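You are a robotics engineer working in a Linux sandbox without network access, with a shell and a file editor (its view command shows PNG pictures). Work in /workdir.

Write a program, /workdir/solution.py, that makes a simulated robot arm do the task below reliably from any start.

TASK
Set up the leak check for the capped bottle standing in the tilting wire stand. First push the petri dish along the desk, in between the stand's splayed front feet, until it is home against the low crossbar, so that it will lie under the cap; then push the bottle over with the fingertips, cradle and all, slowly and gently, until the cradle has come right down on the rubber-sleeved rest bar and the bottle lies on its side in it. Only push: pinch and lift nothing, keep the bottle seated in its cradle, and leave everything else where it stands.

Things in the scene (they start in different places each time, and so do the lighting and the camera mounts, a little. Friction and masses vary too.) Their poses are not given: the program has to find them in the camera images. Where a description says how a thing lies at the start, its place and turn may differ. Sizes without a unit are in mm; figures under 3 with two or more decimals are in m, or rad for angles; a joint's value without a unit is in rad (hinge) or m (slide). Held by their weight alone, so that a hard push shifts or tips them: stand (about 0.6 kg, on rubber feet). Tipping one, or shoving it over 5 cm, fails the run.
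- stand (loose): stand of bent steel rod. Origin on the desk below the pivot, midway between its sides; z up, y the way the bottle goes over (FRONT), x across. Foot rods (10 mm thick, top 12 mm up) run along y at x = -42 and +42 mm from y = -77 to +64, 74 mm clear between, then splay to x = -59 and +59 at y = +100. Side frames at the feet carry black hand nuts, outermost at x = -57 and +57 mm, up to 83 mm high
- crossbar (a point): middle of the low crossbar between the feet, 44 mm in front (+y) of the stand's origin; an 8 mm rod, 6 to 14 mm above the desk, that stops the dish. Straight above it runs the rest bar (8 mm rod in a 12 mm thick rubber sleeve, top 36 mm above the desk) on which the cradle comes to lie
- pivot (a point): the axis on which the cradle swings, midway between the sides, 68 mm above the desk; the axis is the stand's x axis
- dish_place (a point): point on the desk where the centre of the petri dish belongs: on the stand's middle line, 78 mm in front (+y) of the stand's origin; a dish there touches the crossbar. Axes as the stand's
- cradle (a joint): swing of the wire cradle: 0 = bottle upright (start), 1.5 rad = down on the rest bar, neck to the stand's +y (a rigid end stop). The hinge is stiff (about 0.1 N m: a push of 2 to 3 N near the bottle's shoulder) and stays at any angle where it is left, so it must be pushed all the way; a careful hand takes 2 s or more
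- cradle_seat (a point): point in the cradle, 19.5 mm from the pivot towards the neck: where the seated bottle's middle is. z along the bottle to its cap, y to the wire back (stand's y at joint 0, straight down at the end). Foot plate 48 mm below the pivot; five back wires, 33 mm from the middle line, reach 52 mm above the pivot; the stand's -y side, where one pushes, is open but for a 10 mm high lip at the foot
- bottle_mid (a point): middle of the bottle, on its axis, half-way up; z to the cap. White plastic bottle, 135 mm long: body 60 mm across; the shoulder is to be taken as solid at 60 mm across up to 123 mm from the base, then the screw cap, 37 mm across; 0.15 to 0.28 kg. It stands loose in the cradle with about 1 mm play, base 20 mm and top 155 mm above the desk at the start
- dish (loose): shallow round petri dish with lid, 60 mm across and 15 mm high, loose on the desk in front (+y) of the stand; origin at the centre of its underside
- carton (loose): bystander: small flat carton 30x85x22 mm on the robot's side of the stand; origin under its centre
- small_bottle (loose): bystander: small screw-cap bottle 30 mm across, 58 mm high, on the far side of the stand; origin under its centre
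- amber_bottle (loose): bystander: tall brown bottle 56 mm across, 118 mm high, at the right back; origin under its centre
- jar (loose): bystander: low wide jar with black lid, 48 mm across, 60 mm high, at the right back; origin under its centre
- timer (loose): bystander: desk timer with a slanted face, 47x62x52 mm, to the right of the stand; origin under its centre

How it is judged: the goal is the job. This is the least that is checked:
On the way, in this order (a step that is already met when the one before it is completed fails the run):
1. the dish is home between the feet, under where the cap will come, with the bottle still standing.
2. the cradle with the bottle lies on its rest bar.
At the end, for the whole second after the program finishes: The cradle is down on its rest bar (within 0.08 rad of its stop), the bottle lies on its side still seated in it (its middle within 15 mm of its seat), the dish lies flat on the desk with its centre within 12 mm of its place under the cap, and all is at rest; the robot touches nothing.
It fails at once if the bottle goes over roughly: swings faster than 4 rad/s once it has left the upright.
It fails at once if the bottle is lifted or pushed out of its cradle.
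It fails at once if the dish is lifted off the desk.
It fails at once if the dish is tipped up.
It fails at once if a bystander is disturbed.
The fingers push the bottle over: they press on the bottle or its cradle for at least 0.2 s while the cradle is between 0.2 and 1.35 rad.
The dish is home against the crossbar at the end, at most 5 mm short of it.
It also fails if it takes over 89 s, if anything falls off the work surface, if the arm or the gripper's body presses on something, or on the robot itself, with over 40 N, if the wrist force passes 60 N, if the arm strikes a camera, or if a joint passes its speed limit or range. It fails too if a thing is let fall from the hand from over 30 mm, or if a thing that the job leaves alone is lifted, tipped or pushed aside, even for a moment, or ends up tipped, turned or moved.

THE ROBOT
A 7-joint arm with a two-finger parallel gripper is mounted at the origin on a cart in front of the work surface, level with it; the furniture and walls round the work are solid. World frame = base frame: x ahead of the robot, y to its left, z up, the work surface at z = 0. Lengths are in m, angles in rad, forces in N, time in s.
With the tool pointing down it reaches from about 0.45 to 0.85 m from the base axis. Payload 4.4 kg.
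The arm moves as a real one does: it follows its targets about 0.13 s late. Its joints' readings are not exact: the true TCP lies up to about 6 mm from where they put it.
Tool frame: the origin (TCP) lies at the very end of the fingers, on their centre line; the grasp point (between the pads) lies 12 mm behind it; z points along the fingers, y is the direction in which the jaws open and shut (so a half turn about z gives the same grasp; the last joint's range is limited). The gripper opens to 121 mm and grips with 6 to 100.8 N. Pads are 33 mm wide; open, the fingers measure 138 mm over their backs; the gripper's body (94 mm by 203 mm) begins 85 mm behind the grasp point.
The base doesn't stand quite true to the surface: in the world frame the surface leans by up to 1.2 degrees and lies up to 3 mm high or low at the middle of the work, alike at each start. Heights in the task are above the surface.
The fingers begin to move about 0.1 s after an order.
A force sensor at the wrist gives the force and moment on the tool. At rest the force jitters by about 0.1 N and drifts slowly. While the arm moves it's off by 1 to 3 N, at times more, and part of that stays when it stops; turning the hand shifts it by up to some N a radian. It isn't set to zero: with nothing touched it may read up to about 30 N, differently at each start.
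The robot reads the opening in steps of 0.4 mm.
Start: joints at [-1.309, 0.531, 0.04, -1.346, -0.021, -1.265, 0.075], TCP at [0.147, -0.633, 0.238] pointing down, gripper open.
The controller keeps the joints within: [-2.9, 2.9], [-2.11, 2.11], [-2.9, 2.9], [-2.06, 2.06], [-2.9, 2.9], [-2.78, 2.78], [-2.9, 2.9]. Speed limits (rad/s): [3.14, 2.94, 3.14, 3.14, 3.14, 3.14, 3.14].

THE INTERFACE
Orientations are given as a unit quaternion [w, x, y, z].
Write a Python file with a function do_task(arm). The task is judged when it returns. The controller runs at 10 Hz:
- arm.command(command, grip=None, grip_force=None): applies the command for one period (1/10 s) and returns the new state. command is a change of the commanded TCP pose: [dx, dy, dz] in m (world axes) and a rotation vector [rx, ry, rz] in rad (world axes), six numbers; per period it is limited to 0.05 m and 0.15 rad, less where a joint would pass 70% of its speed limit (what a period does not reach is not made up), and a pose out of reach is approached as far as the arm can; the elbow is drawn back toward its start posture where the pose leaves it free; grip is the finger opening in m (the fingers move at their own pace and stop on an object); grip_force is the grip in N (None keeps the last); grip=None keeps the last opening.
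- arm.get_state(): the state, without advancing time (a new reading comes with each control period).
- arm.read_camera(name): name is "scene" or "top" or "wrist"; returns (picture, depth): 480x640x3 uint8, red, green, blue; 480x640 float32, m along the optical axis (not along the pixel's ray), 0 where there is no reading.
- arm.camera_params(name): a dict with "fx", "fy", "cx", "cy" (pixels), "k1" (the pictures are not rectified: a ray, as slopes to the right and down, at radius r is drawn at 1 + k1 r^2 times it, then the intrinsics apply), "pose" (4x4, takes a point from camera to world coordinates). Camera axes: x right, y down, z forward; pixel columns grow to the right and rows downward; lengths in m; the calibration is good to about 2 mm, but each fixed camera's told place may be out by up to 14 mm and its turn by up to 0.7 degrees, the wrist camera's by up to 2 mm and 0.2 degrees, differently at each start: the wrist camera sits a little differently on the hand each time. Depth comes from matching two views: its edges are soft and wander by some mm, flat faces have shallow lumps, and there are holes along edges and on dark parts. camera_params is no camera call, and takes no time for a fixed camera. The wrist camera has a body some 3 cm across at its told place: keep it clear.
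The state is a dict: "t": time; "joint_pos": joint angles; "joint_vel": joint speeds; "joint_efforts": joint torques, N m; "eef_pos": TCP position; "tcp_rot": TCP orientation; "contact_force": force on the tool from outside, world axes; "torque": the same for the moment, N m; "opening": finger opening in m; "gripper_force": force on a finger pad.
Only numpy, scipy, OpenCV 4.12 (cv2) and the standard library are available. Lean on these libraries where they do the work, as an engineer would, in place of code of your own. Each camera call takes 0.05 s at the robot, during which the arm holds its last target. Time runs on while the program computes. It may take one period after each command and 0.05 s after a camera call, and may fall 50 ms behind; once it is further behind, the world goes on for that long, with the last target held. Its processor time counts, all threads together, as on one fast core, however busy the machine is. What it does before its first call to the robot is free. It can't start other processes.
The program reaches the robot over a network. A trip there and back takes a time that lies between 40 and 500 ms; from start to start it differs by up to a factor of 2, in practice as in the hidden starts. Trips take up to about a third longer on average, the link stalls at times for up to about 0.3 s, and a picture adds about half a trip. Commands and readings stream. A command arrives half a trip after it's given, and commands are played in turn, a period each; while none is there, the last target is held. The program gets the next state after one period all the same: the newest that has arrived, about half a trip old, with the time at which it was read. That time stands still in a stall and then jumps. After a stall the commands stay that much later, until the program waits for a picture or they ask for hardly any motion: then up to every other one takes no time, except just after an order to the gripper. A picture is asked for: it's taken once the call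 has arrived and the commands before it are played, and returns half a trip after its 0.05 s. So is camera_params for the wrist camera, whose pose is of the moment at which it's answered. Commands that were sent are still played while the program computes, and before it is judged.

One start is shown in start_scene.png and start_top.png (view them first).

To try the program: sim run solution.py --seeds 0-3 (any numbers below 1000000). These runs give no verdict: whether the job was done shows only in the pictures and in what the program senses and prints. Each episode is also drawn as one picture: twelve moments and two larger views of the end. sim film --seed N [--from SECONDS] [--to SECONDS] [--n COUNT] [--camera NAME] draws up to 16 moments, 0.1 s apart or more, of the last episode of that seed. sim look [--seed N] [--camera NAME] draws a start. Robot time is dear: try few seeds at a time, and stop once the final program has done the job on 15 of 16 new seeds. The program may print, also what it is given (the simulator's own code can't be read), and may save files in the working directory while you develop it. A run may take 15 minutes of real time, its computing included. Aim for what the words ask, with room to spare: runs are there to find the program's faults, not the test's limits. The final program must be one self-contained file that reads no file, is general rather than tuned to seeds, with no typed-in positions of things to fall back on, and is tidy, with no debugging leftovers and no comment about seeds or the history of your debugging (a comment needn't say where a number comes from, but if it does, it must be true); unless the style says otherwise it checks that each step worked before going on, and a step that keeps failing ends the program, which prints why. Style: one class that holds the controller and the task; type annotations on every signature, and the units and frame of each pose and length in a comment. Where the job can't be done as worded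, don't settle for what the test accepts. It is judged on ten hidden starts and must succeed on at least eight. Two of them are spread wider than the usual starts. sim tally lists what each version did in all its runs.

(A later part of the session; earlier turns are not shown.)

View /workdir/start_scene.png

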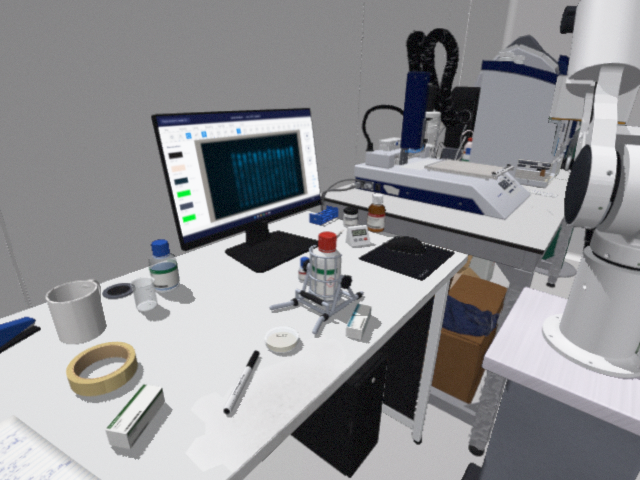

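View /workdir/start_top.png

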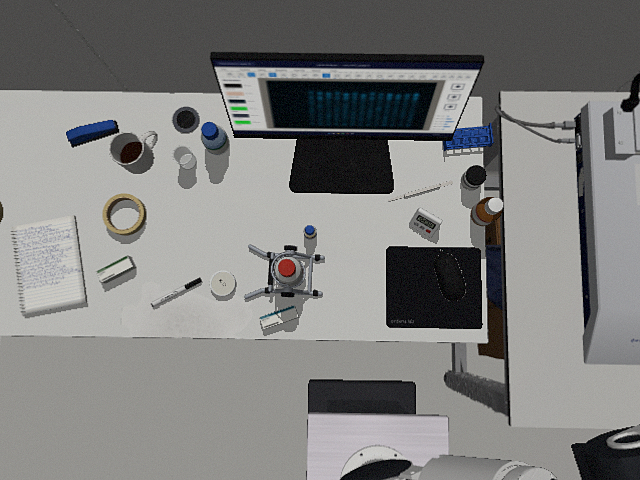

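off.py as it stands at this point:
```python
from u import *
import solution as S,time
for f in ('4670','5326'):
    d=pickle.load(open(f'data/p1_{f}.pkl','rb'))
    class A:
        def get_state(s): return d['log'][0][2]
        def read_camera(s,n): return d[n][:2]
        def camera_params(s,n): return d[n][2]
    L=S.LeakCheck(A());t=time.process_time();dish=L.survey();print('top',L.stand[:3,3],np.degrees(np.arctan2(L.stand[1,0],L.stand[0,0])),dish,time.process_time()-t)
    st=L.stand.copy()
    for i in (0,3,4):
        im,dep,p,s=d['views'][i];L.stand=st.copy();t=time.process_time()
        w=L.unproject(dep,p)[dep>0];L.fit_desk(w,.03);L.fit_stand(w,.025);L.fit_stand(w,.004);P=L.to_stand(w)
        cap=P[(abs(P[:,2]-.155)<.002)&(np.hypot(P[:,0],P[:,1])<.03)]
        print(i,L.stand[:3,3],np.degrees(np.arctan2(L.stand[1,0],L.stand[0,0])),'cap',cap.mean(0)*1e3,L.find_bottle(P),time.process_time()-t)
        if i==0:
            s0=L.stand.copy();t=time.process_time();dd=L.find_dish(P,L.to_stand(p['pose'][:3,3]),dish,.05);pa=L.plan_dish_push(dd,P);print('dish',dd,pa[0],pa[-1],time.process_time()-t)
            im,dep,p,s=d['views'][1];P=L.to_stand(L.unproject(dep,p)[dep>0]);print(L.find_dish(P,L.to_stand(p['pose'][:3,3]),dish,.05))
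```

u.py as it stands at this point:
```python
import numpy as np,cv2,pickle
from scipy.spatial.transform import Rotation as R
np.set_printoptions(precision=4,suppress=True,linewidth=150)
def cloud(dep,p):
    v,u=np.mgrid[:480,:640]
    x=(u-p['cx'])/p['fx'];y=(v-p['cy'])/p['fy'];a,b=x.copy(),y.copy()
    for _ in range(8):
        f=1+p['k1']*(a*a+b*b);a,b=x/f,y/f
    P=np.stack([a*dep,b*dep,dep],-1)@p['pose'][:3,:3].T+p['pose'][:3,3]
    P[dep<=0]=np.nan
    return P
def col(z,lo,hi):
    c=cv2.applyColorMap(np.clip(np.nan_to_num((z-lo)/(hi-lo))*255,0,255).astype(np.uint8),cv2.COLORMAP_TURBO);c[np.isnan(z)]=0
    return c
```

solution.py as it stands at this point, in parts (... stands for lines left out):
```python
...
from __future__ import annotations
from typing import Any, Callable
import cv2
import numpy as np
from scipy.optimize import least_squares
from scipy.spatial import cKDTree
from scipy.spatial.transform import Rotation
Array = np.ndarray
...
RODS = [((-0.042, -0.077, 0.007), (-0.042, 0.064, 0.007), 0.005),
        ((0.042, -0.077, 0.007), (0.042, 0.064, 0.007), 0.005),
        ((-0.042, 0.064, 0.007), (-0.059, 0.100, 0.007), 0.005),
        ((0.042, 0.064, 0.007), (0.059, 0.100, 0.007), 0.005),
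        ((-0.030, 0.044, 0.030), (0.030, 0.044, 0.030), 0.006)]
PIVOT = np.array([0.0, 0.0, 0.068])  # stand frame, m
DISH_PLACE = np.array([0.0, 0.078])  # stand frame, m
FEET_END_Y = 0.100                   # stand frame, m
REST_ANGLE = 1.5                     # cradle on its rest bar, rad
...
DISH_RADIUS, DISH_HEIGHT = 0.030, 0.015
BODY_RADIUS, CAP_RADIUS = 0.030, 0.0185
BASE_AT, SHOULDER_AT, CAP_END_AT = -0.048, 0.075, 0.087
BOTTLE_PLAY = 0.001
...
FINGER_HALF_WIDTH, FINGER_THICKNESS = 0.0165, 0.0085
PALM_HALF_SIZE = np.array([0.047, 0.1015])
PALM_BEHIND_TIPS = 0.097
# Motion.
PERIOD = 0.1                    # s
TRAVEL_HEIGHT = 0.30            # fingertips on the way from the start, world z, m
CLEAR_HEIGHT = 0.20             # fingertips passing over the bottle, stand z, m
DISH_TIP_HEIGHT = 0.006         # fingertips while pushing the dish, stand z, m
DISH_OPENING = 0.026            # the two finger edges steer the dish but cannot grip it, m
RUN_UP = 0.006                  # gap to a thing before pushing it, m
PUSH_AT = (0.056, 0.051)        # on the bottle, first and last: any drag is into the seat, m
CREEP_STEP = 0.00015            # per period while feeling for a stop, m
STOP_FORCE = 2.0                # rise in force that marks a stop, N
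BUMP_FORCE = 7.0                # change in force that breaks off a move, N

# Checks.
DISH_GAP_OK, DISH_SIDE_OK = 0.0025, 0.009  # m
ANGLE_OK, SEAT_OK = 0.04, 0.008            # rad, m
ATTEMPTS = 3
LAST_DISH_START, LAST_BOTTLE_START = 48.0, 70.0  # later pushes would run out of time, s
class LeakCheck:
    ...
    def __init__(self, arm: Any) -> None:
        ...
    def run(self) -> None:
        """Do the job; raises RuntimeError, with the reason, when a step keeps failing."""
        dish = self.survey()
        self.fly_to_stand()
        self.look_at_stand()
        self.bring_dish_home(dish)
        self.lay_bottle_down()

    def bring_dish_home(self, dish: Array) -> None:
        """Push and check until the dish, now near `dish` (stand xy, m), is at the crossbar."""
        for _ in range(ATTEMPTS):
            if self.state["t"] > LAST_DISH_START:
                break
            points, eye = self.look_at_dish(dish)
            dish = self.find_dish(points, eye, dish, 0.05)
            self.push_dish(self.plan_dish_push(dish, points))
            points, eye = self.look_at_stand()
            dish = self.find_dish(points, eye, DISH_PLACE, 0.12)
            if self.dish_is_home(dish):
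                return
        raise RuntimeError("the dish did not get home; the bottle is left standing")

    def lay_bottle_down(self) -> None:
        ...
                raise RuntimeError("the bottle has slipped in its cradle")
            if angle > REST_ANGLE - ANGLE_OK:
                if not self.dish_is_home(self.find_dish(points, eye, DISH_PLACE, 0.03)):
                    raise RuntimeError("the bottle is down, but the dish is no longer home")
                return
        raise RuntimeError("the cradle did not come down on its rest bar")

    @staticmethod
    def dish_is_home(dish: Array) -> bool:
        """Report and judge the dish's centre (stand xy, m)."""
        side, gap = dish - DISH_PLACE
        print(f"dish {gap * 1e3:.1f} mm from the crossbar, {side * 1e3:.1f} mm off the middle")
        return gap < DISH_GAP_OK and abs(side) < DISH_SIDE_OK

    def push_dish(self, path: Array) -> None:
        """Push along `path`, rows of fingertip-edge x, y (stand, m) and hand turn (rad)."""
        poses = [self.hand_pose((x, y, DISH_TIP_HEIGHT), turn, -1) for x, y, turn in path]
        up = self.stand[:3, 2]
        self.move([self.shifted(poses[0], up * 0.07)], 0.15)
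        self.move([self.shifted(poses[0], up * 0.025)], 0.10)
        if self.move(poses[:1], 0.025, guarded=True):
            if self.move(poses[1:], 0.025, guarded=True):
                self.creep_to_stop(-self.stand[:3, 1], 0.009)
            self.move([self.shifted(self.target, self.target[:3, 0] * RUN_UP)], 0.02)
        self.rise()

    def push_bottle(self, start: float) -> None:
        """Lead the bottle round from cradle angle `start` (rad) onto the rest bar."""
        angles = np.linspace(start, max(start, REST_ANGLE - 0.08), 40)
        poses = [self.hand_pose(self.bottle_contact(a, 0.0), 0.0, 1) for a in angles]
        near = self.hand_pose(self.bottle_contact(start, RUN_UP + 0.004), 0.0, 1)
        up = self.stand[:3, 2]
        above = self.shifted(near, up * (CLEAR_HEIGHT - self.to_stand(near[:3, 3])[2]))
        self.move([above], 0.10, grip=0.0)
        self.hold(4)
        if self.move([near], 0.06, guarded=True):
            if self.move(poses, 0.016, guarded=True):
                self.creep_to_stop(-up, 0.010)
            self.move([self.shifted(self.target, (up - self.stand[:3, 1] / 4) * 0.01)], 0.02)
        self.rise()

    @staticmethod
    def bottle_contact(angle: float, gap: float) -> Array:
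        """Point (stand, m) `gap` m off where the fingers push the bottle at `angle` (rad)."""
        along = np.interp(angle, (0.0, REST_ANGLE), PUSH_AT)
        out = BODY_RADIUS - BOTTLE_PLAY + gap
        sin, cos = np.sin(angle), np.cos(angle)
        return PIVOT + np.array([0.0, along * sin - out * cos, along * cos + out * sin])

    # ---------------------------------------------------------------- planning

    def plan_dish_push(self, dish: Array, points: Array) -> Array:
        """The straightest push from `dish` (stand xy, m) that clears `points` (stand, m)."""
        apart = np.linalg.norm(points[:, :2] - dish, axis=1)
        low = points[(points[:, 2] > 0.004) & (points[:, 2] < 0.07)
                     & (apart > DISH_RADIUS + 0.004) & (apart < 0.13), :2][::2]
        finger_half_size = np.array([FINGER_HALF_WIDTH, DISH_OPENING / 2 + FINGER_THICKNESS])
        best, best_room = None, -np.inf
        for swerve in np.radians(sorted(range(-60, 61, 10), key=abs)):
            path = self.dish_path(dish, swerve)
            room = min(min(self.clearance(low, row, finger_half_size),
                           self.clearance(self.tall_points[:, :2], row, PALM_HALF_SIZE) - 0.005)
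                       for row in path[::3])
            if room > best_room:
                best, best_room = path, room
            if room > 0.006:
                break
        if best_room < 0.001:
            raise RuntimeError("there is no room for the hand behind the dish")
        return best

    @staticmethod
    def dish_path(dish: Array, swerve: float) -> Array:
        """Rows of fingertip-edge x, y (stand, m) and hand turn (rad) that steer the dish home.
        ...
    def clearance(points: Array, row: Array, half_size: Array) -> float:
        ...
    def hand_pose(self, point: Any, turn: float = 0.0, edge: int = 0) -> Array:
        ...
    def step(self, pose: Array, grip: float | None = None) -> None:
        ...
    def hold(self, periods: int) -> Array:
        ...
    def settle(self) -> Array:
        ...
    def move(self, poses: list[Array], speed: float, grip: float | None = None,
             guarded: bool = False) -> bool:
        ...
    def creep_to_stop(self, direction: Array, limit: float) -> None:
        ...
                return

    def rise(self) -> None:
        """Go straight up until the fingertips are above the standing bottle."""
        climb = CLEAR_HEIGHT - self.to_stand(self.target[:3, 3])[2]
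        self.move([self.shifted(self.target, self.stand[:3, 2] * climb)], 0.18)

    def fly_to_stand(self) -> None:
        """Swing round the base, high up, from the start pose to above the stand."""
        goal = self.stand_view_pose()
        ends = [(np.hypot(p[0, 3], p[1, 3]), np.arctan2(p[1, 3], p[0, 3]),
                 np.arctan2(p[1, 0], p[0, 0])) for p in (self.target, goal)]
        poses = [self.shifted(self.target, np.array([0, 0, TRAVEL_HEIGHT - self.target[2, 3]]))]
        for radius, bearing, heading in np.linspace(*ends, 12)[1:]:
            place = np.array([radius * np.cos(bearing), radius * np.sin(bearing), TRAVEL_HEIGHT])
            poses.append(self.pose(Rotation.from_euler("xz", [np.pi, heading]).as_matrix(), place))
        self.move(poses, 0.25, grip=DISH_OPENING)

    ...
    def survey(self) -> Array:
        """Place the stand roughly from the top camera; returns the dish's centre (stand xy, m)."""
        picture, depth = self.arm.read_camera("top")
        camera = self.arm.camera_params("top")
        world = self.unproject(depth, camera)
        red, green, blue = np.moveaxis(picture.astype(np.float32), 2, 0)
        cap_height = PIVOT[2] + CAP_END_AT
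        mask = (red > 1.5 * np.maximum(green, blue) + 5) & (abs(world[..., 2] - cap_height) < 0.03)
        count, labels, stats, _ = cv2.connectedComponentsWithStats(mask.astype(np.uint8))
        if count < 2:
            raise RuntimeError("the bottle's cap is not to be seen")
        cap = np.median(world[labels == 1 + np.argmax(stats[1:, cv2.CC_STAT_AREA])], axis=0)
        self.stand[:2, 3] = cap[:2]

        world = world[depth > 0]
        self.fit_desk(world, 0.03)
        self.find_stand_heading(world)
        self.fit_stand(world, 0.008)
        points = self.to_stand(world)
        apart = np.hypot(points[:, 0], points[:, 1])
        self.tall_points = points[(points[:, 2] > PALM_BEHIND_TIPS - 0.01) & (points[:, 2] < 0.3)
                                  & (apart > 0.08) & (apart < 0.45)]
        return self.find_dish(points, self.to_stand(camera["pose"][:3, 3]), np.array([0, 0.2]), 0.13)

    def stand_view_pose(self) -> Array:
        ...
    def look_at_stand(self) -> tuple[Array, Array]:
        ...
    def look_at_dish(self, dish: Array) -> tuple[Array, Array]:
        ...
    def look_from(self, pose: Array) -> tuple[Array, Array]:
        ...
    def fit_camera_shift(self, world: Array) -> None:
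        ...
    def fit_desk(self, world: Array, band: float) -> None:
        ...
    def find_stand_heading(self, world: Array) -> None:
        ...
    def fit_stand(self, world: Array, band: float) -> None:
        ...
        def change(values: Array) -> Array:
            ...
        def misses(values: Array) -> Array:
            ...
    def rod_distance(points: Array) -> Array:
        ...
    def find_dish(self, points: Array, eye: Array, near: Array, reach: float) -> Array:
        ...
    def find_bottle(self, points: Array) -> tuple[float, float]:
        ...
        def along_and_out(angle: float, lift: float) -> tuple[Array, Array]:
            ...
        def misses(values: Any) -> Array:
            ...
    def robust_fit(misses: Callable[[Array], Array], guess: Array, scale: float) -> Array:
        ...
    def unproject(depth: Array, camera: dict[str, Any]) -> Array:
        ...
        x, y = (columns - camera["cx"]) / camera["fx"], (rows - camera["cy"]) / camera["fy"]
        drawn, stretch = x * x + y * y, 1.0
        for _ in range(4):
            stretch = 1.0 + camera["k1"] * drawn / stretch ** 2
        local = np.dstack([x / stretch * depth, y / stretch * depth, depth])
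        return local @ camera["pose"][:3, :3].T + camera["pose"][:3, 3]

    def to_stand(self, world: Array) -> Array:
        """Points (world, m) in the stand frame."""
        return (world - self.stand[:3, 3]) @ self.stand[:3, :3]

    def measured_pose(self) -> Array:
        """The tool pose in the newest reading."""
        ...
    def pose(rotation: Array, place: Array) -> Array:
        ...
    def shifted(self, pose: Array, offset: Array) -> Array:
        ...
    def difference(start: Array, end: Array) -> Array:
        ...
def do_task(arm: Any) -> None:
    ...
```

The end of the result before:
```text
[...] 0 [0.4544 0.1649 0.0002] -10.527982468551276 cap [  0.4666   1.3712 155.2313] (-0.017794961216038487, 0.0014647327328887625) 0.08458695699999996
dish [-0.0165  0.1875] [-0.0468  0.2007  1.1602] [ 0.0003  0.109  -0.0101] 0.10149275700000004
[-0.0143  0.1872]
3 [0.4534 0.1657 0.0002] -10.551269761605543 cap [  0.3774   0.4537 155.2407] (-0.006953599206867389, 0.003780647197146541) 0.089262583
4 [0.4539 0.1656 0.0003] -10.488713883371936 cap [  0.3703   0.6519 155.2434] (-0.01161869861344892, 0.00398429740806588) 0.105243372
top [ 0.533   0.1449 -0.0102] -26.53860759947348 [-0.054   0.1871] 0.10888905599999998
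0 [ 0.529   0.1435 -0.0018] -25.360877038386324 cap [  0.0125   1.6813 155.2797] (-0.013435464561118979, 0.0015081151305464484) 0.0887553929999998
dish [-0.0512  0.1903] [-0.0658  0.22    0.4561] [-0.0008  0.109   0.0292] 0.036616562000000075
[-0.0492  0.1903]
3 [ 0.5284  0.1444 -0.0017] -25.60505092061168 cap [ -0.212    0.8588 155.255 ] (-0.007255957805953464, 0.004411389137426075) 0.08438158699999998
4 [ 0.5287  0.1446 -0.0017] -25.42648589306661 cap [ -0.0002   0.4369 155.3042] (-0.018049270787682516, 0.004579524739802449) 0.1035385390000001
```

```bash
cd /workdir; cat >> off.py <<'E'
            im,dep,p,s=d['views'][0];P=L.to_stand(L.unproject(dep,p)[dep>0])
            ap=np.linalg.norm(P[:,:2]-dd,axis=1);low=P[(P[:,2]>.004)&(P[:,2]<.07)&(ap>.034)&(ap<.13)]
            print(len(L.tall_points))
            for sw in range(-60,61,20):
                pa=L.dish_path(dd,np.radians(sw));print(sw,np.array([L.clearance(low[:,:2],r,np.array([.0165,.0215])) for r in pa[::3]])*1e3,min(L.clearance(L.tall_points[:,:2],r,S.PALM_HALF_SIZE) for r in pa))
E
OMP_NUM_THREADS=1 python3 off.py
```

```text
top [0.4661 0.1718 0.0024] -12.959547743699282 [-0.0216  0.1884] 0.120267018
0 [0.4544 0.1649 0.0002] -10.527982468551276 cap [  0.4666   1.3712 155.2313] (-0.017794961216038487, 0.0014647327328887625) 0.08954125400000001
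dish [-0.0165  0.1875] [-0.0468  0.2007  1.1602] [ 0.0003  0.109  -0.0101] 0.106167542
[-0.0143  0.1872]
12313
-60 [ 4.7909  7.3812 19.6107 21.75   28.8376 41.6456 47.7299 38.9371 33.7373 31.9701 31.0686] 0.15436990103491655
-40 [ 0.      9.6754 18.628  22.473  31.8184 44.1156 47.7909 39.9099 34.982  32.8689 31.307 ] 0.14100198516352225
-20 [ 0.      6.9672 15.8722 23.6529 34.2407 45.7804 49.1543 41.921  36.8734 34.0167 31.5706] 0.15003111267307775
0 [ 3.0222  5.4855 14.7634 25.1844 35.1565 45.4631 51.5548 44.6664 39.1685 35.2927 31.8426] 0.1746096532519461
20 [ 0.      7.4201 17.1972 25.6166 33.631  44.2789 54.5577 47.7105 41.5475 36.5531 32.1049] 0.16982207158564575
40 [ 0.      8.7387 19.4363 26.263  31.495  42.5221 55.209  50.6072 43.6953 37.6573 32.3407] 0.16567753892355522
60 [ 5.0085  5.1285 18.9524 27.6853 28.9447 40.1292 53.7998 53.0162 43.9694 37.0778 32.5348] 0.162741613050662
3 [0.4534 0.1657 0.0002] -10.551269761605543 cap [  0.3774   0.4537 155.2407] (-0.006953599206867389, 0.003780647197146541) 0.09806371299999994
4 [0.4539 0.1656 0.0003] -10.488713883371936 cap [  0.3703   0.6519 155.2434] (-0.01161869861344892, 0.00398429740806588) 0.11071743700000014
top [ 0.533   0.1449 -0.0102] -26.53860759947348 [-0.054   0.1871] 0.10034000700000001
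0 [ 0.529   0.1435 -0.0018] -25.360877038386324 cap [  0.0125   1.6813 155.2797] (-0.013435464561118979, 0.0015081151305464484) 0.08631222900000002
dish [-0.0512  0.1903] [-0.0658  0.22    0.4561] [-0.0008  0.109   0.0292] 0.03667276300000011
[-0.0492  0.1903]
16829
-60 [110.3848 101.4358  92.87    77.151   61.0453  46.4385  34.3596  26.7067  25.0325  28.1197  32.2232] 0.06851293073521904
-40 [117.5521 104.264   89.4006  73.1685  58.1161  44.8557  34.3306  28.0328  26.7022  29.2068  32.4793] 0.05835471680591657
-20 [116.6589 100.5511  84.749   69.9096  56.4264  44.7978  35.7942  30.4385  28.9376  30.4714  32.7427] 0.06354640440162375
0 [108.7015  93.7916  80.1651  67.4828  56.0147  46.1549  38.4567  33.5656  31.4728  31.7784  32.9963] 0.07680891750779523
20 [98.1639 85.9842 75.791  65.9301 56.7575 48.5889 41.8257 36.9305 33.9777 32.9809 33.2234] 0.07623406403197755
40 [85.9686 77.6764 71.7717 65.2145 58.396  51.6381 45.3602 40.0836 36.1417 33.9494 33.4094] 0.07581877217003195
60 [72.935  69.4498 68.2451 65.223  60.5987 54.8417 48.6055 42.6867 37.7463 34.593  33.5429] 0.07503184175004493
3 [ 0.5284  0.1444 -0.0017] -25.60505092061168 cap [ -0.212    0.8588 155.255 ] (-0.007255957805953464, 0.004411389137426075) 0.08531109800000003
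4 [ 0.5287  0.1446 -0.0017] -25.42648589306661 cap [ -0.0002   0.4369 155.3042] (-0.018049270787682516, 0.004579524739802449) 0.10399541900000009
```

```bash
cd /workdir; cat >> off.py <<'E'
            q=low[(low[:,1]>.15)&(low[:,0]>-.04)];print(q*1e3)
E
OMP_NUM_THREADS=1 python3 off.py | grep -A30 '^60 '
```

```text
60 [ 5.0085  5.1285 18.9524 27.6853 28.9447 40.1292 53.7998 53.0162 43.9694 37.0778 32.5348] 0.162741613050662
[[  8.2589 244.9567   4.9499]]
3 [0.4534 0.1657 0.0002] -10.551269761605543 cap [  0.3774   0.4537 155.2407] (-0.006953599206867389, 0.003780647197146541) 0.09973926499999997
4 [0.4539 0.1656 0.0003] -10.488713883371936 cap [  0.3703   0.6519 155.2434] (-0.01161869861344892, 0.00398429740806588) 0.1217069409999999
top [ 0.533   0.1449 -0.0102] -26.53860759947348 [-0.054   0.1871] 0.10937839400000016
0 [ 0.529   0.1435 -0.0018] -25.360877038386324 cap [  0.0125   1.6813 155.2797] (-0.013435464561118979, 0.0015081151305464484) 0.10182836600000011
dish [-0.0512  0.1903] [-0.0658  0.22    0.4561] [-0.0008  0.109   0.0292] 0.03672248299999992
[-0.0492  0.1903]
16829
-60 [110.3848 101.4358  92.87    77.151   61.0453  46.4385  34.3596  26.7067  25.0325  28.1197  32.2232] 0.06851293073521904
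-40 [117.5521 104.264   89.4006  73.1685  58.1161  44.8557  34.3306  28.0328  26.7022  29.2068  32.4793] 0.05835471680591657
-20 [116.6589 100.5511  84.749   69.9096  56.4264  44.7978  35.7942  30.4385  28.9376  30.4714  32.7427] 0.06354640440162375
0 [108.7015  93.7916  80.1651  67.4828  56.0147  46.1549  38.4567  33.5656  31.4728  31.7784  32.9963] 0.07680891750779523
20 [98.1639 85.9842 75.791  65.9301 56.7575 48.5889 41.8257 36.9305 33.9777 32.9809 33.2234] 0.07623406403197755
40 [85.9686 77.6764 71.7717 65.2145 58.396  51.6381 45.3602 40.0836 36.1417 33.9494 33.4094] 0.07581877217003195
60 [72.935  69.4498 68.2451 65.223  60.5987 54.8417 48.6055 42.6867 37.7463 34.593  33.5429] 0.07503184175004493
[]
3 [ 0.5284  0.1444 -0.0017] -25.60505092061168 cap [ -0.212    0.8588 155.255 ] (-0.007255957805953464, 0.004411389137426075) 0.09060376399999992
4 [ 0.5287  0.1446 -0.0017] -25.42648589306661 cap [ -0.0002   0.4369 155.3042] (-0.018049270787682516, 0.004579524739802449) 0.11215900899999998
```

```bash
cd /workdir; python3 - <<'E'
s=open('solution.py').read()
s=s.replace('''        low = points[(points[:, 2] > 0.004) & (points[:, 2] < 0.07)
                     & (apart > DISH_RADIUS + 0.004) & (apart < 0.13), :2][::2]
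''','''        low = self.despeckle(points[(points[:, 2] > 0.004) & (points[:, 2] < 0.07)
                                    & (apart > DISH_RADIUS + 0.004) & (apart < 0.13)], 0.003)[:, :2]
''')
s=s.replace('''        self.tall_points = points[(points[:, 2] > PALM_BEHIND_TIPS - 0.01) & (points[:, 2] < 0.3)
                                  & (apart > 0.08) & (apart < 0.45)]
''','''        tall = (points[:, 2] > PALM_BEHIND_TIPS - 0.01) & (points[:, 2] < 0.25)
        self.tall_points = self.despeckle(points[tall & (apart > 0.08) & (apart < 0.45)], 0.008)
''')
s=s.replace('''    def to_stand(self''','''    @staticmethod
    def despeckle(points: Array, radius: float) -> Array:
        """Those of `points` (m) that have several neighbours within `radius` m."""
        return points[cKDTree(points).query_ball_point(points, radius, return_length=True) > 5]

    def to_stand(self''')
open('solution.py','w').write(s)
E
cat > devtail.py <<'E'

import pickle as _pk
np.set_printoptions(precision=2,suppress=True,linewidth=160)
_LOG=[];_PICS=[]
def _wrap(name,post):
    f=getattr(LeakCheck,name)
    def g(self,*a,**k):
        n=len(_LOG);r=f(self,*a,**k);post(self,r,a,n);return r
    setattr(LeakCheck,name,g)
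_wrap('step',lambda s,r,a,n:_LOG.append((s.state,s.target.copy(),s.stand.copy())))
_wrap('look_at_stand',lambda s,r,a,n:print(f"[{s.state['t']:.1f}] stand",s.stand[:3,3]*1e3,'yaw %.2f'%np.degrees(np.arctan2(s.stand[1,0],s.stand[0,0])),'camshift %.1f'%(s.camera_shift[0]*1e3)))
_wrap('plan_dish_push',lambda s,r,a,n:print(f"[{s.state['t']:.1f}] dish",a[0]*1e3,'turn %.0f'%np.degrees(r[0,2])))
def _creep(s,r,a,n):
    f=np.array([-(l[0]['contact_force']@a[0]) for l in _LOG[n:]]);f-=f[5:8].mean()
    print(f"[{s.state['t']:.1f}] creep %.2f mm"%((len(f)-8)*CREEP_STEP*1e3),np.round(f[8:][-22:],1))
_wrap('creep_to_stop',_creep)
_do=do_task
def do_task(arm):
    class A:
        def __getattr__(s,n): return getattr(arm,n)
        def read_camera(s,n):
            r=arm.read_camera(n);_PICS.append([n,r]);return r
        def camera_params(s,n):
            r=arm.camera_params(n)
            if _PICS and len(_PICS[-1])==2:_PICS[-1].append(r)
            return r
    try:_do(A())
    finally:
        print('min q4 %.3f'%min(l[0]['joint_pos'][3] for l in _LOG))
        _pk.dump((_LOG,_PICS),open('data/run_%d.pkl'%(_LOG[0][2][0,3]*1e5),'wb'));print('log',int(_LOG[0][2][0,3]*1e5))
E
cat solution.py devtail.py > dev.py; sim run dev.py --seeds 0
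```

```text
seed 0: ran (50.86 s, 0.14 s of it while the program computed)
  peaks (forces smoothed over 0.04 s; joint_speed as a share of its limit): {'wrist_N': 9.94, 'joint_speed': 0.13}
  printed:
    [7.2] stand [454.14 167.47   0.03] yaw -10.53 camshift 1.9
    [9.8] dish [-14.64 186.86] turn -1
    [25.0] creep 6.90 mm [ 0.2  0.1 -0.2 -0.1 -0.2  0.  -0.   0.  -0.2 -0.1 -0.1 -0.3 -0.2 -0.2 -0.2  0.   0.1  0.5  0.9  1.3  1.7  2.3]
    [29.8] stand [454.53 167.48   0.27] yaw -10.49 camshift 2.0
    dish -0.3 mm from the crossbar, -3.0 mm off the middle
    [45.5] creep 7.20 mm [0.9 1.  1.5 1.3 1.3 1.4 1.4 1.6 1.8 1.2 1.6 1.7 1.7 1.8 1.4 1.4 1.4 1.9 1.9 1.9 2.  2. ]
    [49.4] stand [454.36 167.82   0.26] yaw -10.69 camshift 2.0
    cradle at 1.511 rad, bottle 3.1 mm from its seat
    dish -0.8 mm from the crossbar, -3.1 mm off the middle
    done: the dish is home and the bottle lies over it
    min q4 -1.962
    log 46612
seed 0 drawn, picture: /workdir/pics/film_4_0.png
1 run
```

View /workdir/pics/film_4_0.png

```bash
cd /workdir; cat > lg.py <<'E'
from u import *
import sys
L,P=pickle.load(open(f'data/run_{sys.argv[1]}.pkl','rb'))
np.set_printoptions(precision=1)
f0=L[0][0]['contact_force']
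for s,T,S in L[::int(sys.argv[4])]:
    if float(sys.argv[2])<s['t']<float(sys.argv[3]):
        Rs=S[:3,:3];print('%.1f'%s['t'],(T[:3,3]-S[:3,3])@Rs*1e3,(s['eef_pos']-T[:3,3])@Rs*1e3,(s['contact_force']-f0)@Rs)
E
python3 lg.py 46612 11 26.5 3; python3 lg.py 46612 30 47 2
```

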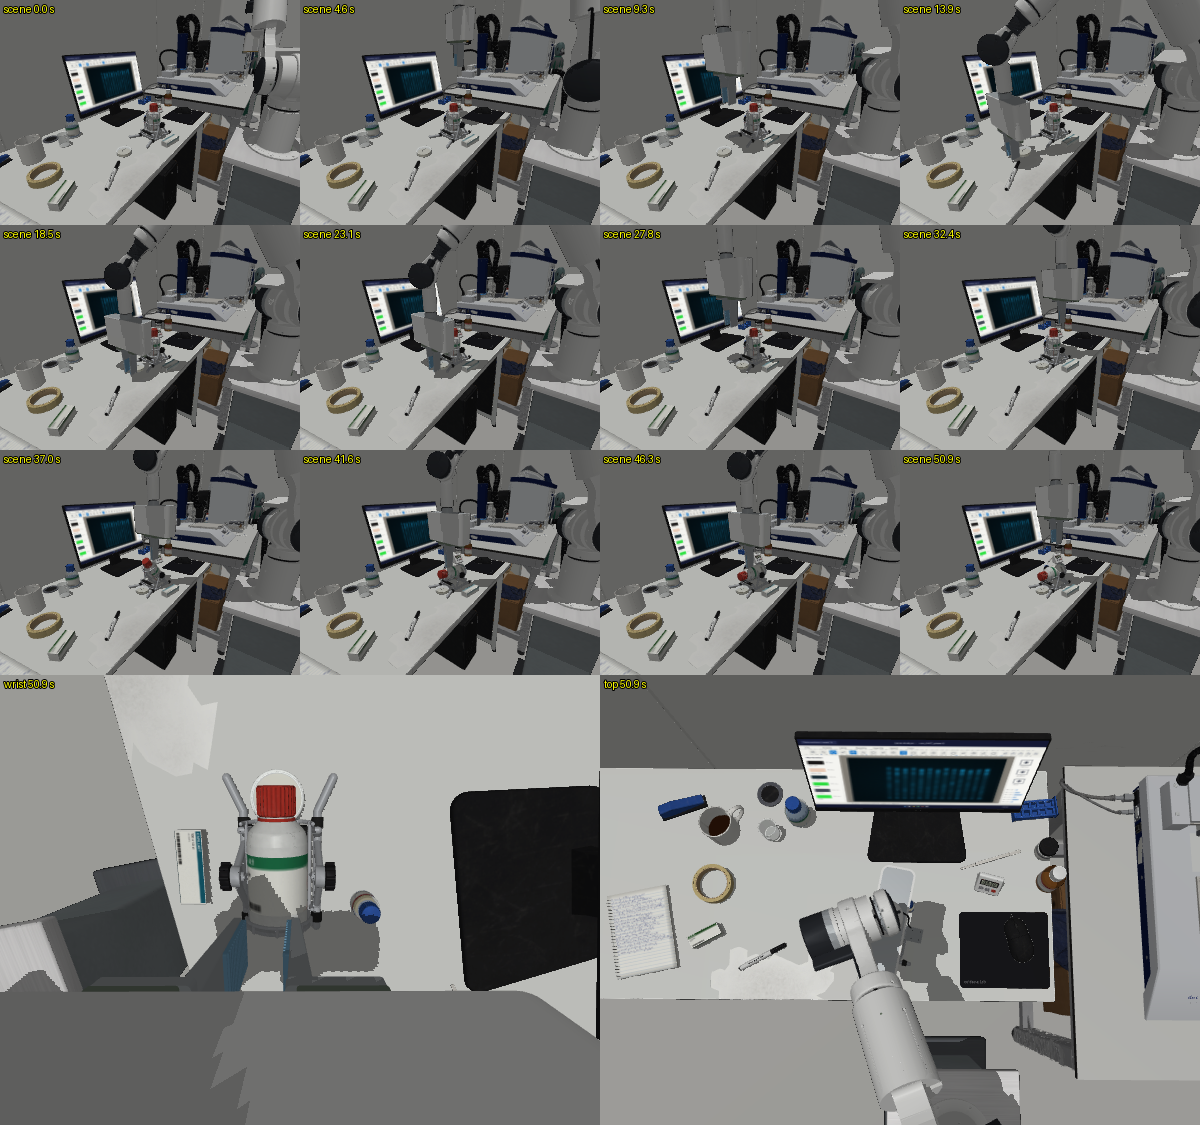

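```text
11.1 [-14.  231.6  82.8] [ -1.5 -17.3  24.4] [-1.5 -2.2  0.3]
11.4 [-13.5 236.4  74.2] [-0.5 -4.4  7.5] [-0.4 -2.4 -1.4]
11.7 [-13.5 236.4  58. ] [ 0.8  0.4 16.1] [-0.  -2.7  0.4]
12.0 [-13.5 236.4  36.4] [ 0.5  0.2 21.1] [-0.3 -2.6 -0.2]
12.4 [-13.5 236.4  31. ] [-0.1 -0.2  3.8] [-0.3 -1.5 -0.5]
12.7 [-13.5 236.4  30.5] [-0.  -0.1  0.6] [-0.3 -1.9  0.1]
12.9 [-13.5 236.4  26.5] [-0.3 -0.4  3.8] [-0.4 -2.3  0.2]
13.2 [-13.5 236.4  19.6] [0.4 0.4 6.6] [-0.6 -2.  -0.1]
13.6 [-13.5 236.4  12.8] [0.2 0.2 6.4] [-0.7 -1.7 -0. ]
13.8 [-13.5 236.4   7.4] [-0.   0.1  4.9] [-0.8 -2.   0.2]
14.2 [-13.5 236.4   6. ] [ 0.  -0.   1.1] [-0.6 -1.7 -0.1]
14.4 [-13.5 235.9   6. ] [-0.   0.4  0. ] [-0.6 -2.1  0. ]
14.8 [-13.6 231.5   6. ] [ 0.2  4.3 -0.2] [-0.4 -1.9  0.1]
15.0 [-14.8 224.2   6. ] [ 0.4  7.3 -0.4] [-0.9 -2.  -0.1]
15.3 [-16.2 216.9   6. ] [1.8 6.1 0.1] [-0.1 -2.3 -0.5]
15.7 [-17.  209.6   6. ] [0.9 6.6 0.1] [ 0.4 -2.4 -0.3]
15.9 [-17.3 202.2   6. ] [ 0.3  7.  -0. ] [-0.3 -1.6 -0.2]
16.2 [-17.1 194.8   6. ] [-0.1  6.8  0. ] [-0.1 -2.3  0.1]
16.6 [-16.4 187.5   6. ] [-0.8  7.1 -0. ] [-0.5 -1.8 -0.1]
16.9 [-15.3 180.2   6. ] [-1.3  8.  -0. ] [-0.1 -2.   0.3]
17.1 [-13.9 172.9   6. ] [-1.4  7.7  0. ] [-0.6 -1.8  0.3]
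17.4 [-12.2 165.7   6. ] [-1.8  7.6  0. ] [-0.5 -2.3 -0.4]
17.8 [-10.3 158.6   6. ] [-1.9  7.4  0. ] [-0.8 -1.9 -0.3]
18.1 [ -8.2 151.5   6. ] [-2.2  7.5  0.1] [-0.4 -2.   0.2]
18.3 [ -6.  144.4   6. ] [-2.4  7.9  0. ] [-0.1 -2.2  0.3]
18.7 [ -3.7 137.4   6. ] [-2.3  7.3  0. ] [-0.3 -1.8 -0.5]
18.9 [ -1.5 130.4   6. ] [-2.4  7.5  0. ] [-0.3 -1.6 -0.4]
19.2 [ -0.7 126.    6. ] [-0.9  4.8  0. ] [-1.1 -2.   0.1]
19.6 [ -0.6 125.5   6. ] [-0.1  0.7  0. ] [-0.3 -1.9 -0.3]
20.1 [ -0.6 125.5   6. ] [0.1 0.1 0. ] [-0.5 -1.7  0.1]
20.4 [ -0.6 125.5   6. ] [0. 0. 0.] [-0.3 -1.6  0.2]
20.7 [ -0.6 125.1   6. ] [-0.   0.4 -0. ] [-0.2 -1.6  0.1]
21.0 [ -0.6 124.6   6. ] [0.1 0.4 0. ] [-0.3 -1.8 -0.1]
21.3 [ -0.6 124.2   6. ] [0.  0.4 0. ] [-0.4 -1.5  0.2]
21.6 [ -0.6 123.7   6. ] [0.1 0.4 0. ] [-0.4 -1.4 -0.1]
21.9 [ -0.6 123.3   6. ] [0.1 0.4 0.1] [-0.4 -1.8 -0.1]
22.1 [ -0.6 122.8   6. ] [0.1 0.5 0. ] [-0.6 -1.6 -0.1]
22.5 [ -0.6 122.4   6. ] [0.  0.4 0. ] [-0.3 -1.6 -0.1]
22.8 [ -0.6 121.9   6. ] [ 0.   0.4 -0. ] [-0.4 -1.8 -0.1]
23.1 [ -0.6 121.5   6. ] [0.  0.5 0. ] [-0.4 -1.9  0.1]
23.4 [ -0.6 121.    6. ] [0.1 0.3 0. ] [-0.5 -1.7 -0.1]
23.7 [ -0.6 120.6   6. ] [0.  0.4 0. ] [-0.7 -1.9  0.1]
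24.0 [ -0.6 120.1   6. ] [0.1 0.3 0. ] [-0.4 -2.  -0.2]
24.1 [ -0.6 119.7   6. ] [0.1 0.6 0. ] [-0.5 -1.9 -0.3]
24.6 [ -0.6 119.2   6. ] [0.1 0.7 0. ] [-0.3 -1.1 -0.3]
24.9 [ -0.6 118.8   6. ] [0.1 0.9 0. ] [-0.6  0.  -0.2]
25.2 [ -0.6 119.5   6. ] [ 0.1 -0.   0.1] [-0.6  1.8 -0.2]
25.5 [ -0.6 122.8   6. ] [ 0.3 -3.5  0.2] [-0.6  1.9 -0.4]
25.8 [ -0.7 124.6   6. ] [ 0.3 -3.6 -0. ] [-0.5 -1.7  0.1]
26.1 [ -0.7 124.6  27.2] [  0.2  -1.1 -20.9] [-0.4 -2.1 -0.1]
26.4 [ -0.7 124.6  76.5] [ -0.5   0.1 -50.3] [ 0.2 -3.4 -0.2]
30.1 [ -0.2 -30.6 199.8] [-0.1  9.9 -0.1] [-0.6 -2.2  0. ]
30.1 [ -0.1 -44.8 199.9] [-0.2 23.5 -0.2] [-0.7 -1.8  0.2]
30.5 [ -0.  -53.7 200. ] [-0.  22.2 -0. ] [-0.4 -1.1 -0.2]
30.7 [ -0.  -55.5 200. ] [-0.1 13.1 -0.1] [-0.9 -2.4  0.5]
30.9 [ -0.  -55.5 200. ] [0.2 2.3 0.1] [-0.5 -2.5  0.1]
31.1 [ -0.  -55.5 200. ] [ 0.2 -0.2  0.1] [-0.4 -2.1 -0.2]
31.3 [ -0.  -55.5 200. ] [ 0.1 -0.3  0. ] [-0.3 -1.9  0. ]
31.5 [ -0.  -55.5 196.5] [ 0.1 -0.3  3.5] [-0.5 -1.8  0.2]
31.7 [ -0.  -55.5 188.3] [ 0.2  0.1 11. ] [-0.7 -1.9  0.2]
31.8 [ -0.  -55.5 176.6] [ 0.3 -0.  20.3] [-0.  -1.7  0.5]
32.1 [ -0.  -55.5 164.9] [-0.2 -0.2 18.8] [-0.6 -1.8 -0.5]
32.3 [ -0.  -55.5 153.2] [ 0.2  0.  21.6] [-0.  -2.5 -0.6]
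32.5 [ -0.  -55.5 141.5] [-0.1 -0.  21.9] [-0.3 -1.5 -0.1]
32.7 [  0.  -55.5 131. ] [ 0.  -0.  20.8] [-0.2 -1.9  0.4]
32.9 [ -0.  -55.5 125.2] [ 0. -0. 15.] [-0.2 -2.1 -0.1]
33.1 [ -0.  -55.5 124. ] [-0.1 -0.1  5.9] [-0.1 -1.4 -0.1]
33.3 [ -0.  -55.5 124. ] [-0.1  0.   1. ] [-0.3 -1.6 -0.2]
33.5 [ -0.  -54.6 124. ] [ 0.  -0.9  0.1] [-0.4 -1.8  0.2]
33.7 [  0.  -52.4 124. ] [ 0.1 -3.   0.1] [-0.3 -1.8  0.2]
33.9 [ -0.  -49.2 124. ] [-0.1 -4.9 -0.3] [-0.2 -2.4  0.5]
34.1 [  0.  -46.1 124. ] [ 0.1 -4.4 -0.1] [-0.5 -1.9  0.3]
34.3 [ -0.  -43.1 125. ] [-0.1 -4.  -1.1] [-0.5 -2.1 -0.2]
34.5 [  0.  -40.2 126.1] [-0.1 -4.4 -1.6] [-0.5 -3.4  0.1]
34.7 [ -0.  -37.2 127.1] [-0.1 -4.4 -1.5] [-0.6 -3.4 -0. ]
34.9 [ -0.  -34.1 127.9] [ 0.  -4.4 -1.2] [-0.9 -3.3  0.1]
35.1 [ -0.  -31.1 128.6] [ 0.1 -4.6 -1. ] [ 0.1 -3.9  0.4]
35.3 [ -0.  -28.  129.1] [ 0.1 -4.5 -0.7] [-1.1 -4.1  1.9]
35.5 [ -0.  -24.8 129.5] [ 0.1 -4.3 -0.4] [-0.5 -4.3  2.7]
35.7 [ -0.  -21.7 129.6] [ 0.1 -4.6 -0.2] [-0.1 -3.8  2.4]
35.9 [ -0.  -18.5 129.7] [ 0.1 -4.3 -0. ] [-0.3 -4.1  2.8]
36.1 [  0.  -15.4 129.6] [ 0.1 -4.2  0.2] [-0.3 -3.9  3.3]
36.3 [ -0.  -12.3 129.3] [ 0.1 -4.2  0.4] [-0.2 -3.8  3.5]
36.5 [  0.   -9.2 128.8] [ 0.  -4.4  0.6] [-0.  -3.4  3.4]
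36.7 [ -0.   -6.1 128.2] [ 0.  -4.2  0.8] [-0.4 -3.3  3.5]
36.9 [  0.   -3.  127.4] [ 0. -4.  1.] [ 0.2 -2.7  3.9]
37.1 [ -0.   -0.  126.5] [-0.1 -4.1  1.3] [-0.2 -3.3  4.1]
37.3 [  0.    2.9 125.4] [-0.3 -4.2  1.5] [ 0.1 -3.1  4.3]
37.5 [ -0.    5.8 124.2] [-0.2 -3.9  1.7] [-0.3 -2.8  4.4]
37.7 [  0.    8.7 122.8] [-0.1 -3.9  1.9] [-0.5 -2.9  2.6]
37.9 [  0.   11.4 121.3] [-0.  -3.8  2. ] [-0.7 -2.6  4.3]
38.1 [ -0.   14.1 119.6] [ 0.  -3.9  2.3] [-0.1 -2.7  3.5]
38.3 [ -0.   16.7 117.8] [ 0.1 -3.6  2.5] [-0.  -2.2  3.1]
38.5 [  0.   19.1 115.9] [ 0.1 -3.3  2.7] [-0.3 -2.2  3.5]
38.7 [ -0.   21.5 113.8] [ 0.2 -3.1  2.8] [-0.2 -1.4  3.7]
38.9 [ -0.   23.8 111.6] [ 0.1 -3.3  3.1] [-0.2 -1.9  3.7]
39.1 [ -0.   25.9 109.3] [ 0.2 -2.9  3.2] [-0.4 -0.8  3.5]
39.3 [  0.   27.9 106.9] [ 0.1 -2.8  3.6] [-0.2 -1.   3.8]
39.5 [  0.   29.3 105.1] [ 0.2 -1.9  2.9] [-0.5 -0.3  4.2]
39.7 [ -0.   29.8 104.4] [ 0.2 -0.7  1.5] [0.3 0.4 4.6]
39.9 [ -0.   29.8 104.4] [0.1 0.1 0.3] [0.1 0.5 4.9]
40.1 [ -0.   29.8 104.4] [0.2 0.3 0.2] [-0.   0.9  4.7]
40.5 [ -0.   29.8 104.4] [0.2 0.3 0.2] [0.1 0.9 4.7]
40.7 [ -0.   29.8 104.4] [0.2 0.3 0.1] [-0.1  0.8  4.6]
40.9 [  0.   29.8 104.1] [0.1 0.3 0.4] [-0.   0.9  4.5]
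41.1 [  0.   29.8 103.8] [0.1 0.4 0.5] [0.2 0.9 4.9]
41.3 [  0.   29.8 103.5] [0.1 0.4 0.5] [0.5 1.2 5. ]
41.5 [  0.   29.8 103.2] [0.  0.4 0.5] [0.6 1.5 5.2]
41.7 [  0.   29.8 102.9] [0.  0.5 0.5] [0.3 1.7 5.3]
41.9 [  0.   29.8 102.6] [0.  0.6 0.6] [0.3 1.9 5.5]
42.1 [  0.   29.8 102.3] [0.  0.8 0.6] [0.1 2.3 5.6]
42.3 [  0.   29.8 102. ] [0.  0.7 0.6] [0.3 2.  5.5]
42.5 [  0.   29.8 101.7] [0.  0.9 0.6] [0.1 2.2 5.7]
42.7 [  0.   29.8 101.4] [-0.   0.9  0.6] [0.3 2.  5.6]
42.9 [  0.   29.8 101.1] [-0.   0.8  0.6] [0.4 1.9 5.4]
43.0 [  0.   29.8 100.8] [0.  0.8 0.6] [0.2 2.4 5.8]
43.3 [  0.   29.8 100.5] [-0.   1.   0.6] [0.1 2.4 6.1]
43.5 [  0.   29.8 100.2] [-0.   1.   0.7] [0.1 2.4 5.7]
43.7 [ 0.  29.8 99.9] [0.1 1.1 0.7] [0.4 2.6 6. ]
43.9 [ 0.  29.8 99.6] [0.1 1.2 0.7] [0.3 2.8 6.1]
44.1 [ 0.  29.8 99.3] [0.2 1.5 0.7] [0.  3.1 6.3]
44.3 [ 0.  29.8 99. ] [0.2 1.5 0.8] [0.1 3.  5.9]
44.5 [ 0.  29.8 98.7] [0.2 1.6 0.8] [-0.2  3.8  6.4]
44.7 [ 0.  29.8 98.4] [0.3 1.6 0.9] [-0.   3.6  6.5]
44.9 [ 0.  29.8 98.1] [0.3 1.7 0.9] [0.  3.3 6.1]
45.1 [ 0.  29.8 97.8] [0.3 1.6 0.9] [-0.1  3.9  6.6]
45.3 [ 0.  29.8 97.5] [0.3 1.9 0.9] [-0.1  4.1  6.6]
45.5 [ 0.  29.8 97.2] [0.3 1.8 0.9] [-0.3  4.   6.7]
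45.7 [ 0.  29.6 98.2] [ 0.4  2.2 -0.4] [-0.2  4.1  7. ]
45.9 [  0.   29.  100.5] [ 0.4  2.8 -2.8] [-0.3  4.2  7.7]
46.1 [  0.   28.2 103.8] [-0.5  2.3 -5.6] [ 0.4 -1.5  1.1]
46.3 [  0.   27.6 106.2] [-1.7  0.1 -5.5] [-0.2 -2.3 -0.2]
46.5 [  0.   27.3 107.2] [-0.6  0.1 -2.5] [-0.4 -1.7 -0.5]
46.7 [  0.   27.3 116.5] [-0.2 -0.1 -9.8] [-0.6 -1.8 -0.1]
46.9 [  0.   27.3 138.1] [ -0.3  -0.3 -28. ] [-0.7 -1.3 -0.6]
```

```bash
cd /workdir; python3 - <<'E'
s=open('solution.py').read()
a=s.index('    def push_bottle(');b=s.index('    # ---------------------------------------------------------------- planning')
s=s[:a]+'''    def push_bottle(self, start: float) -> None:
        """Put the shut fingers behind the bottle, now at `start` (rad), and swing it down."""
        near = self.bottle_push_pose(start, PUSH_AT, RUN_UP + 0.004)
        self.move([self.shifted(near, self.climb_from(near))], 0.10, grip=0.0)
        self.hold(4)
        if self.move([near], 0.06, guarded=True):
            free = self.settle()
            self.move([self.bottle_push_pose(start, PUSH_AT, 0.0)], 0.012)
            angle, along = self.swing_to_stop(start, free)
            self.move([self.bottle_push_pose(angle, along, RUN_UP + 0.004)], 0.03)
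        self.move([self.shifted(self.target, self.climb_from(self.target))], 0.18)

    def swing_to_stop(self, angle: float, free: Array) -> tuple[float, float]:
        """Follow the bottle's arc from `angle` (rad), slowing at the end, until it stops.

        `free` is the force reading without contact (world, N). Returns the hand's last
        angle (rad) and its place along the bottle (m).
        """
        along, presses = PUSH_AT, []
        while angle < REST_ANGLE + 0.15:
            angle += np.interp(angle, (REST_ANGLE - 0.2, REST_ANGLE - 0.05),
                               (SWING_STEP, CREEP_STEP / PUSH_AT))
            self.step(self.bottle_push_pose(angle, along, 0.0))
            force = (self.state["contact_force"] - free) @ self.stand[:3, :3]
            sin, cos = np.sin(angle), np.cos(angle)
            press, drag = force @ (0.0, -cos, sin), force @ (0.0, sin, cos)
            presses.append(press)
            if np.linalg.norm(force) > BUMP_FORCE:
                print("the bottle resists too much: backing off")
                break
            if angle > REST_ANGLE - 0.1 and press > max(np.median(presses), 1.5) + STOP_FORCE:
                break
            # Pads that rub towards the bottle's base brake the swing, so give way to that.
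            along = min(along + DRAG_GIVE * np.clip(drag - DRAG_OK, 0.0, 2.0), PUSH_AT + 0.005)
        return angle, along

    def bottle_push_pose(self, angle: float, along: float, gap: float) -> Array:
        """Tool pose `gap` m off the bottle at `angle` (rad), `along` m up it from the pivot."""
        out = BODY_RADIUS - BOTTLE_PLAY + gap
        sin, cos = np.sin(angle), np.cos(angle)
        return self.hand_pose(PIVOT + (0.0, along * sin - out * cos, along * cos + out * sin), 0.0, 1)

'''+s[b:]
a=s.index('    def rise(');b=s.index('    def fly_to_stand')
s=s[:a]+'''    def climb_from(self, pose: Array) -> Array:
        """The offset (world, m) that takes a tool `pose` straight up above the standing bottle."""
        return self.stand[:3, 2] * (CLEAR_HEIGHT - self.to_stand(pose[:3, 3])[2])

'''+s[b:]
s=s.replace("        self.rise()\n","        self.move([self.shifted(self.target, self.climb_from(self.target))], 0.18)\n")
s=s.replace("self.stand[:3, 1], 0.009)","self.stand[:3, 1], 0.011)")
s=s.replace("PUSH_AT = (0.056, 0.051)        # on the bottle, first and last: any drag is into the seat, m\n","""PUSH_AT = 0.053                 # place on the bottle, level with the top of the back wires, m
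SWING_STEP = 0.025              # cradle's swing per period, rad
DRAG_OK = 0.8                   # rubbing along the bottle that is put up with, N
DRAG_GIVE = 0.0001              # give per period to more rubbing than that, m/N
""")
open('solution.py','w').write(s)
d=open('devtail.py').read()
d=d.replace("_do=do_task","""def _sw(s,r,a,n):
    f=np.array([(l[0]['contact_force']-a[1])@s.stand[:3,:3] for l in _LOG[n:]])
    print(f"[{s.state['t']:.1f}] swing end %.3f along %.1f maxF %.1f"%(r[0],r[1]*1e3,np.linalg.norm(f,axis=1).max()));print(np.round(f[::6,1:].T,1),np.round(f[-8:,2],1))
_wrap('swing_to_stop',_sw)
_do=do_task""").replace('[-22:]','[-10:]')
open('devtail.py','w').write(d)
E
cat solution.py devtail.py > dev.py; sim run dev.py --seeds 0,7,8,10
```

```text
seed 0: ran (51.08 s, 0.14 s of it while the program computed)
  peaks (forces smoothed over 0.04 s; joint_speed as a share of its limit): {'wrist_N': 7.63, 'joint_speed': 0.13}
  printed:
    [7.2] stand [454.14 167.47   0.03] yaw -10.53 camshift 1.9
    [9.8] dish [-14.64 186.86] turn -1
    [25.0] creep 6.90 mm [-0.2 -0.2 -0.2  0.   0.1  0.5  0.9  1.3  1.7  2.3]
    [29.8] stand [454.53 167.48   0.27] yaw -10.49 camshift 2.0
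    dish -0.3 mm from the crossbar, -3.0 mm off the middle
    [45.8] swing end 1.559 along 55.2 maxF 5.9
    [[-1.1 -1.  -1.6 -2.  -1.7 -1.1 -0.5 -0.8 -0.6 -0.5 -0.6 -0.3 -0.9 -0.6  0.7  1.6  1.6  0.4]
     [ 0.3 -0.4 -0.6  1.1  2.3  3.7  3.2  2.1  2.2  2.2  1.5  1.9  1.8  1.9  2.8  3.2  3.3  4.1]] [3.3 3.1 3.2 3.2 3.6 4.1 4.1 5.7]
    [49.6] stand [454.22 167.71   0.21] yaw -10.75 camshift 2.0
    cradle at 1.512 rad, bottle 1.8 mm from its seat
    dish -0.5 mm from the crossbar, -3.1 mm off the middle
    done: the dish is home and the bottle lies over it
    min q4 -1.966
    log 46612
seed 7: ran (50.53 s, 0.12 s of it while the program computed)
  peaks (forces smoothed over 0.04 s; joint_speed as a share of its limit): {'wrist_N': 7.36, 'joint_speed': 0.13}
  printed:
    [7.2] stand [434.99 138.21   1.17] yaw -35.44 camshift 0.8
    [9.8] dish [  3.02 171.53] turn -2
    [23.4] creep 5.40 mm [0.1 0.  0.3 0.3 0.3 0.6 0.9 1.5 1.6 2.3]
    [28.4] stand [435.4  138.6    1.55] yaw -35.57 camshift 0.9
    dish -0.6 mm from the crossbar, -3.3 mm off the middle
    [45.0] swing end 1.576 along 55.2 maxF 4.7
    [[-0.7 -0.8 -1.4 -1.4 -1.6 -1.1 -0.  -0.8 -0.6  0.   0.3  0.6  0.5  0.5  0.2  0.9  2.2  1.4 -0.6]
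     [ 0.4 -1.3 -0.6 -1.   1.7  2.9  3.5  1.9  2.1  2.3  2.7  2.5  2.6  2.2  2.3  2.9  3.1  2.8  3.9]] [2.8 2.8 2.8 2.5 2.  3.2 3.9 4.6]
    [49.0] stand [435.25 138.72   1.37] yaw -35.59 camshift 0.9
    cradle at 1.512 rad, bottle 2.2 mm from its seat
    dish -0.6 mm from the crossbar, -3.0 mm off the middle
    done: the dish is home and the bottle lies over it
    min q4 -2.008
    log 44250
seed 8: ran (53.09 s, 0.1 s of it while the program computed)
  peaks (forces smoothed over 0.04 s; joint_speed as a share of its limit): {'wrist_N': 6.72, 'joint_speed': 0.13}
  printed:
    [8.2] stand [478.9  169.76  -0.47] yaw 19.48 camshift 1.5
    [10.9] dish [-46.72 169.81] turn 29
    [26.9] creep 8.25 mm [-0.  -0.  -0.   0.1  0.3  0.7  1.   1.5  2.   2.5]
    [31.7] stand [479.77 168.96  -0.13] yaw 19.59 camshift 1.4
    dish 0.1 mm from the crossbar, -2.6 mm off the middle
    [47.7] swing end 1.559 along 54.2 maxF 4.6
    [[-0.6 -1.1 -1.4 -1.3 -1.5 -1.3 -0.4 -1.3 -0.7 -1.1 -0.7 -0.4 -0.7 -0.1  1.3  1.   0.4  0.1]
     [-0.3 -0.3 -0.1 -0.3  0.3  1.1  4.4  1.8  1.9  1.8  1.6  1.9  1.8  2.4  3.1  2.9  2.6  3.5]] [2.6 2.7 2.6 2.4 2.3 2.9 3.5 4.3]
    [51.6] stand [479.81 168.79  -0.29] yaw 19.70 camshift 1.4
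    cradle at 1.511 rad, bottle 2.0 mm from its seat
    dish 0.5 mm from the crossbar, -2.6 mm off the middle
    done: the dish is home and the bottle lies over it
    min q4 -1.989
    log 48482
seed 10: ran (50.24 s, 0.12 s of it while the program computed)
  peaks (forces smoothed over 0.04 s; joint_speed as a share of its limit): {'wrist_N': 6.79, 'joint_speed': 0.13}
  printed:
    [7.4] stand [512.79 137.57  -1.66] yaw -29.37 camshift 1.8
    [10.1] dish [-23.66 188.14] turn 13
    [24.8] creep 6.15 mm [ 0.   0.2 -0.1  0.3  0.5  0.7  1.1  1.6  2.   2.5]
    [29.8] stand [512.64 137.71  -1.45] yaw -29.27 camshift 1.9
    dish -0.5 mm from the crossbar, -4.1 mm off the middle
    [44.8] swing end 1.530 along 54.4 maxF 5.4
    [[-0.2 -1.  -1.7 -1.7 -1.4 -1.5 -1.4 -1.2 -0.5 -0.6 -0.1  0.5  0.5  1.9  1.7 -0.4]
     [ 0.2 -0.4  0.1  0.7  1.   1.8  2.1  2.   2.3  2.4  2.4  2.6  2.9  4.1  3.6  3.2]] [3.1 3.1 3.  2.5 3.2 3.4 4.4 5.2]
    [48.8] stand [512.52 138.27  -1.38] yaw -29.49 camshift 1.9
    cradle at 1.511 rad, bottle 2.0 mm from its seat
    dish -0.4 mm from the crossbar, -4.1 mm off the middle
    done: the dish is home and the bottle lies over it
    min q4 -1.891
    log 51795
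seed 0 drawn, picture: /workdir/pics/film_8_0.png
seed 7 drawn, picture: /workdir/pics/film_8_7.png
seed 8 drawn, picture: /workdir/pics/film_8_8.png
seed 10 drawn, picture: /workdir/pics/film_8_10.png
4 run
```

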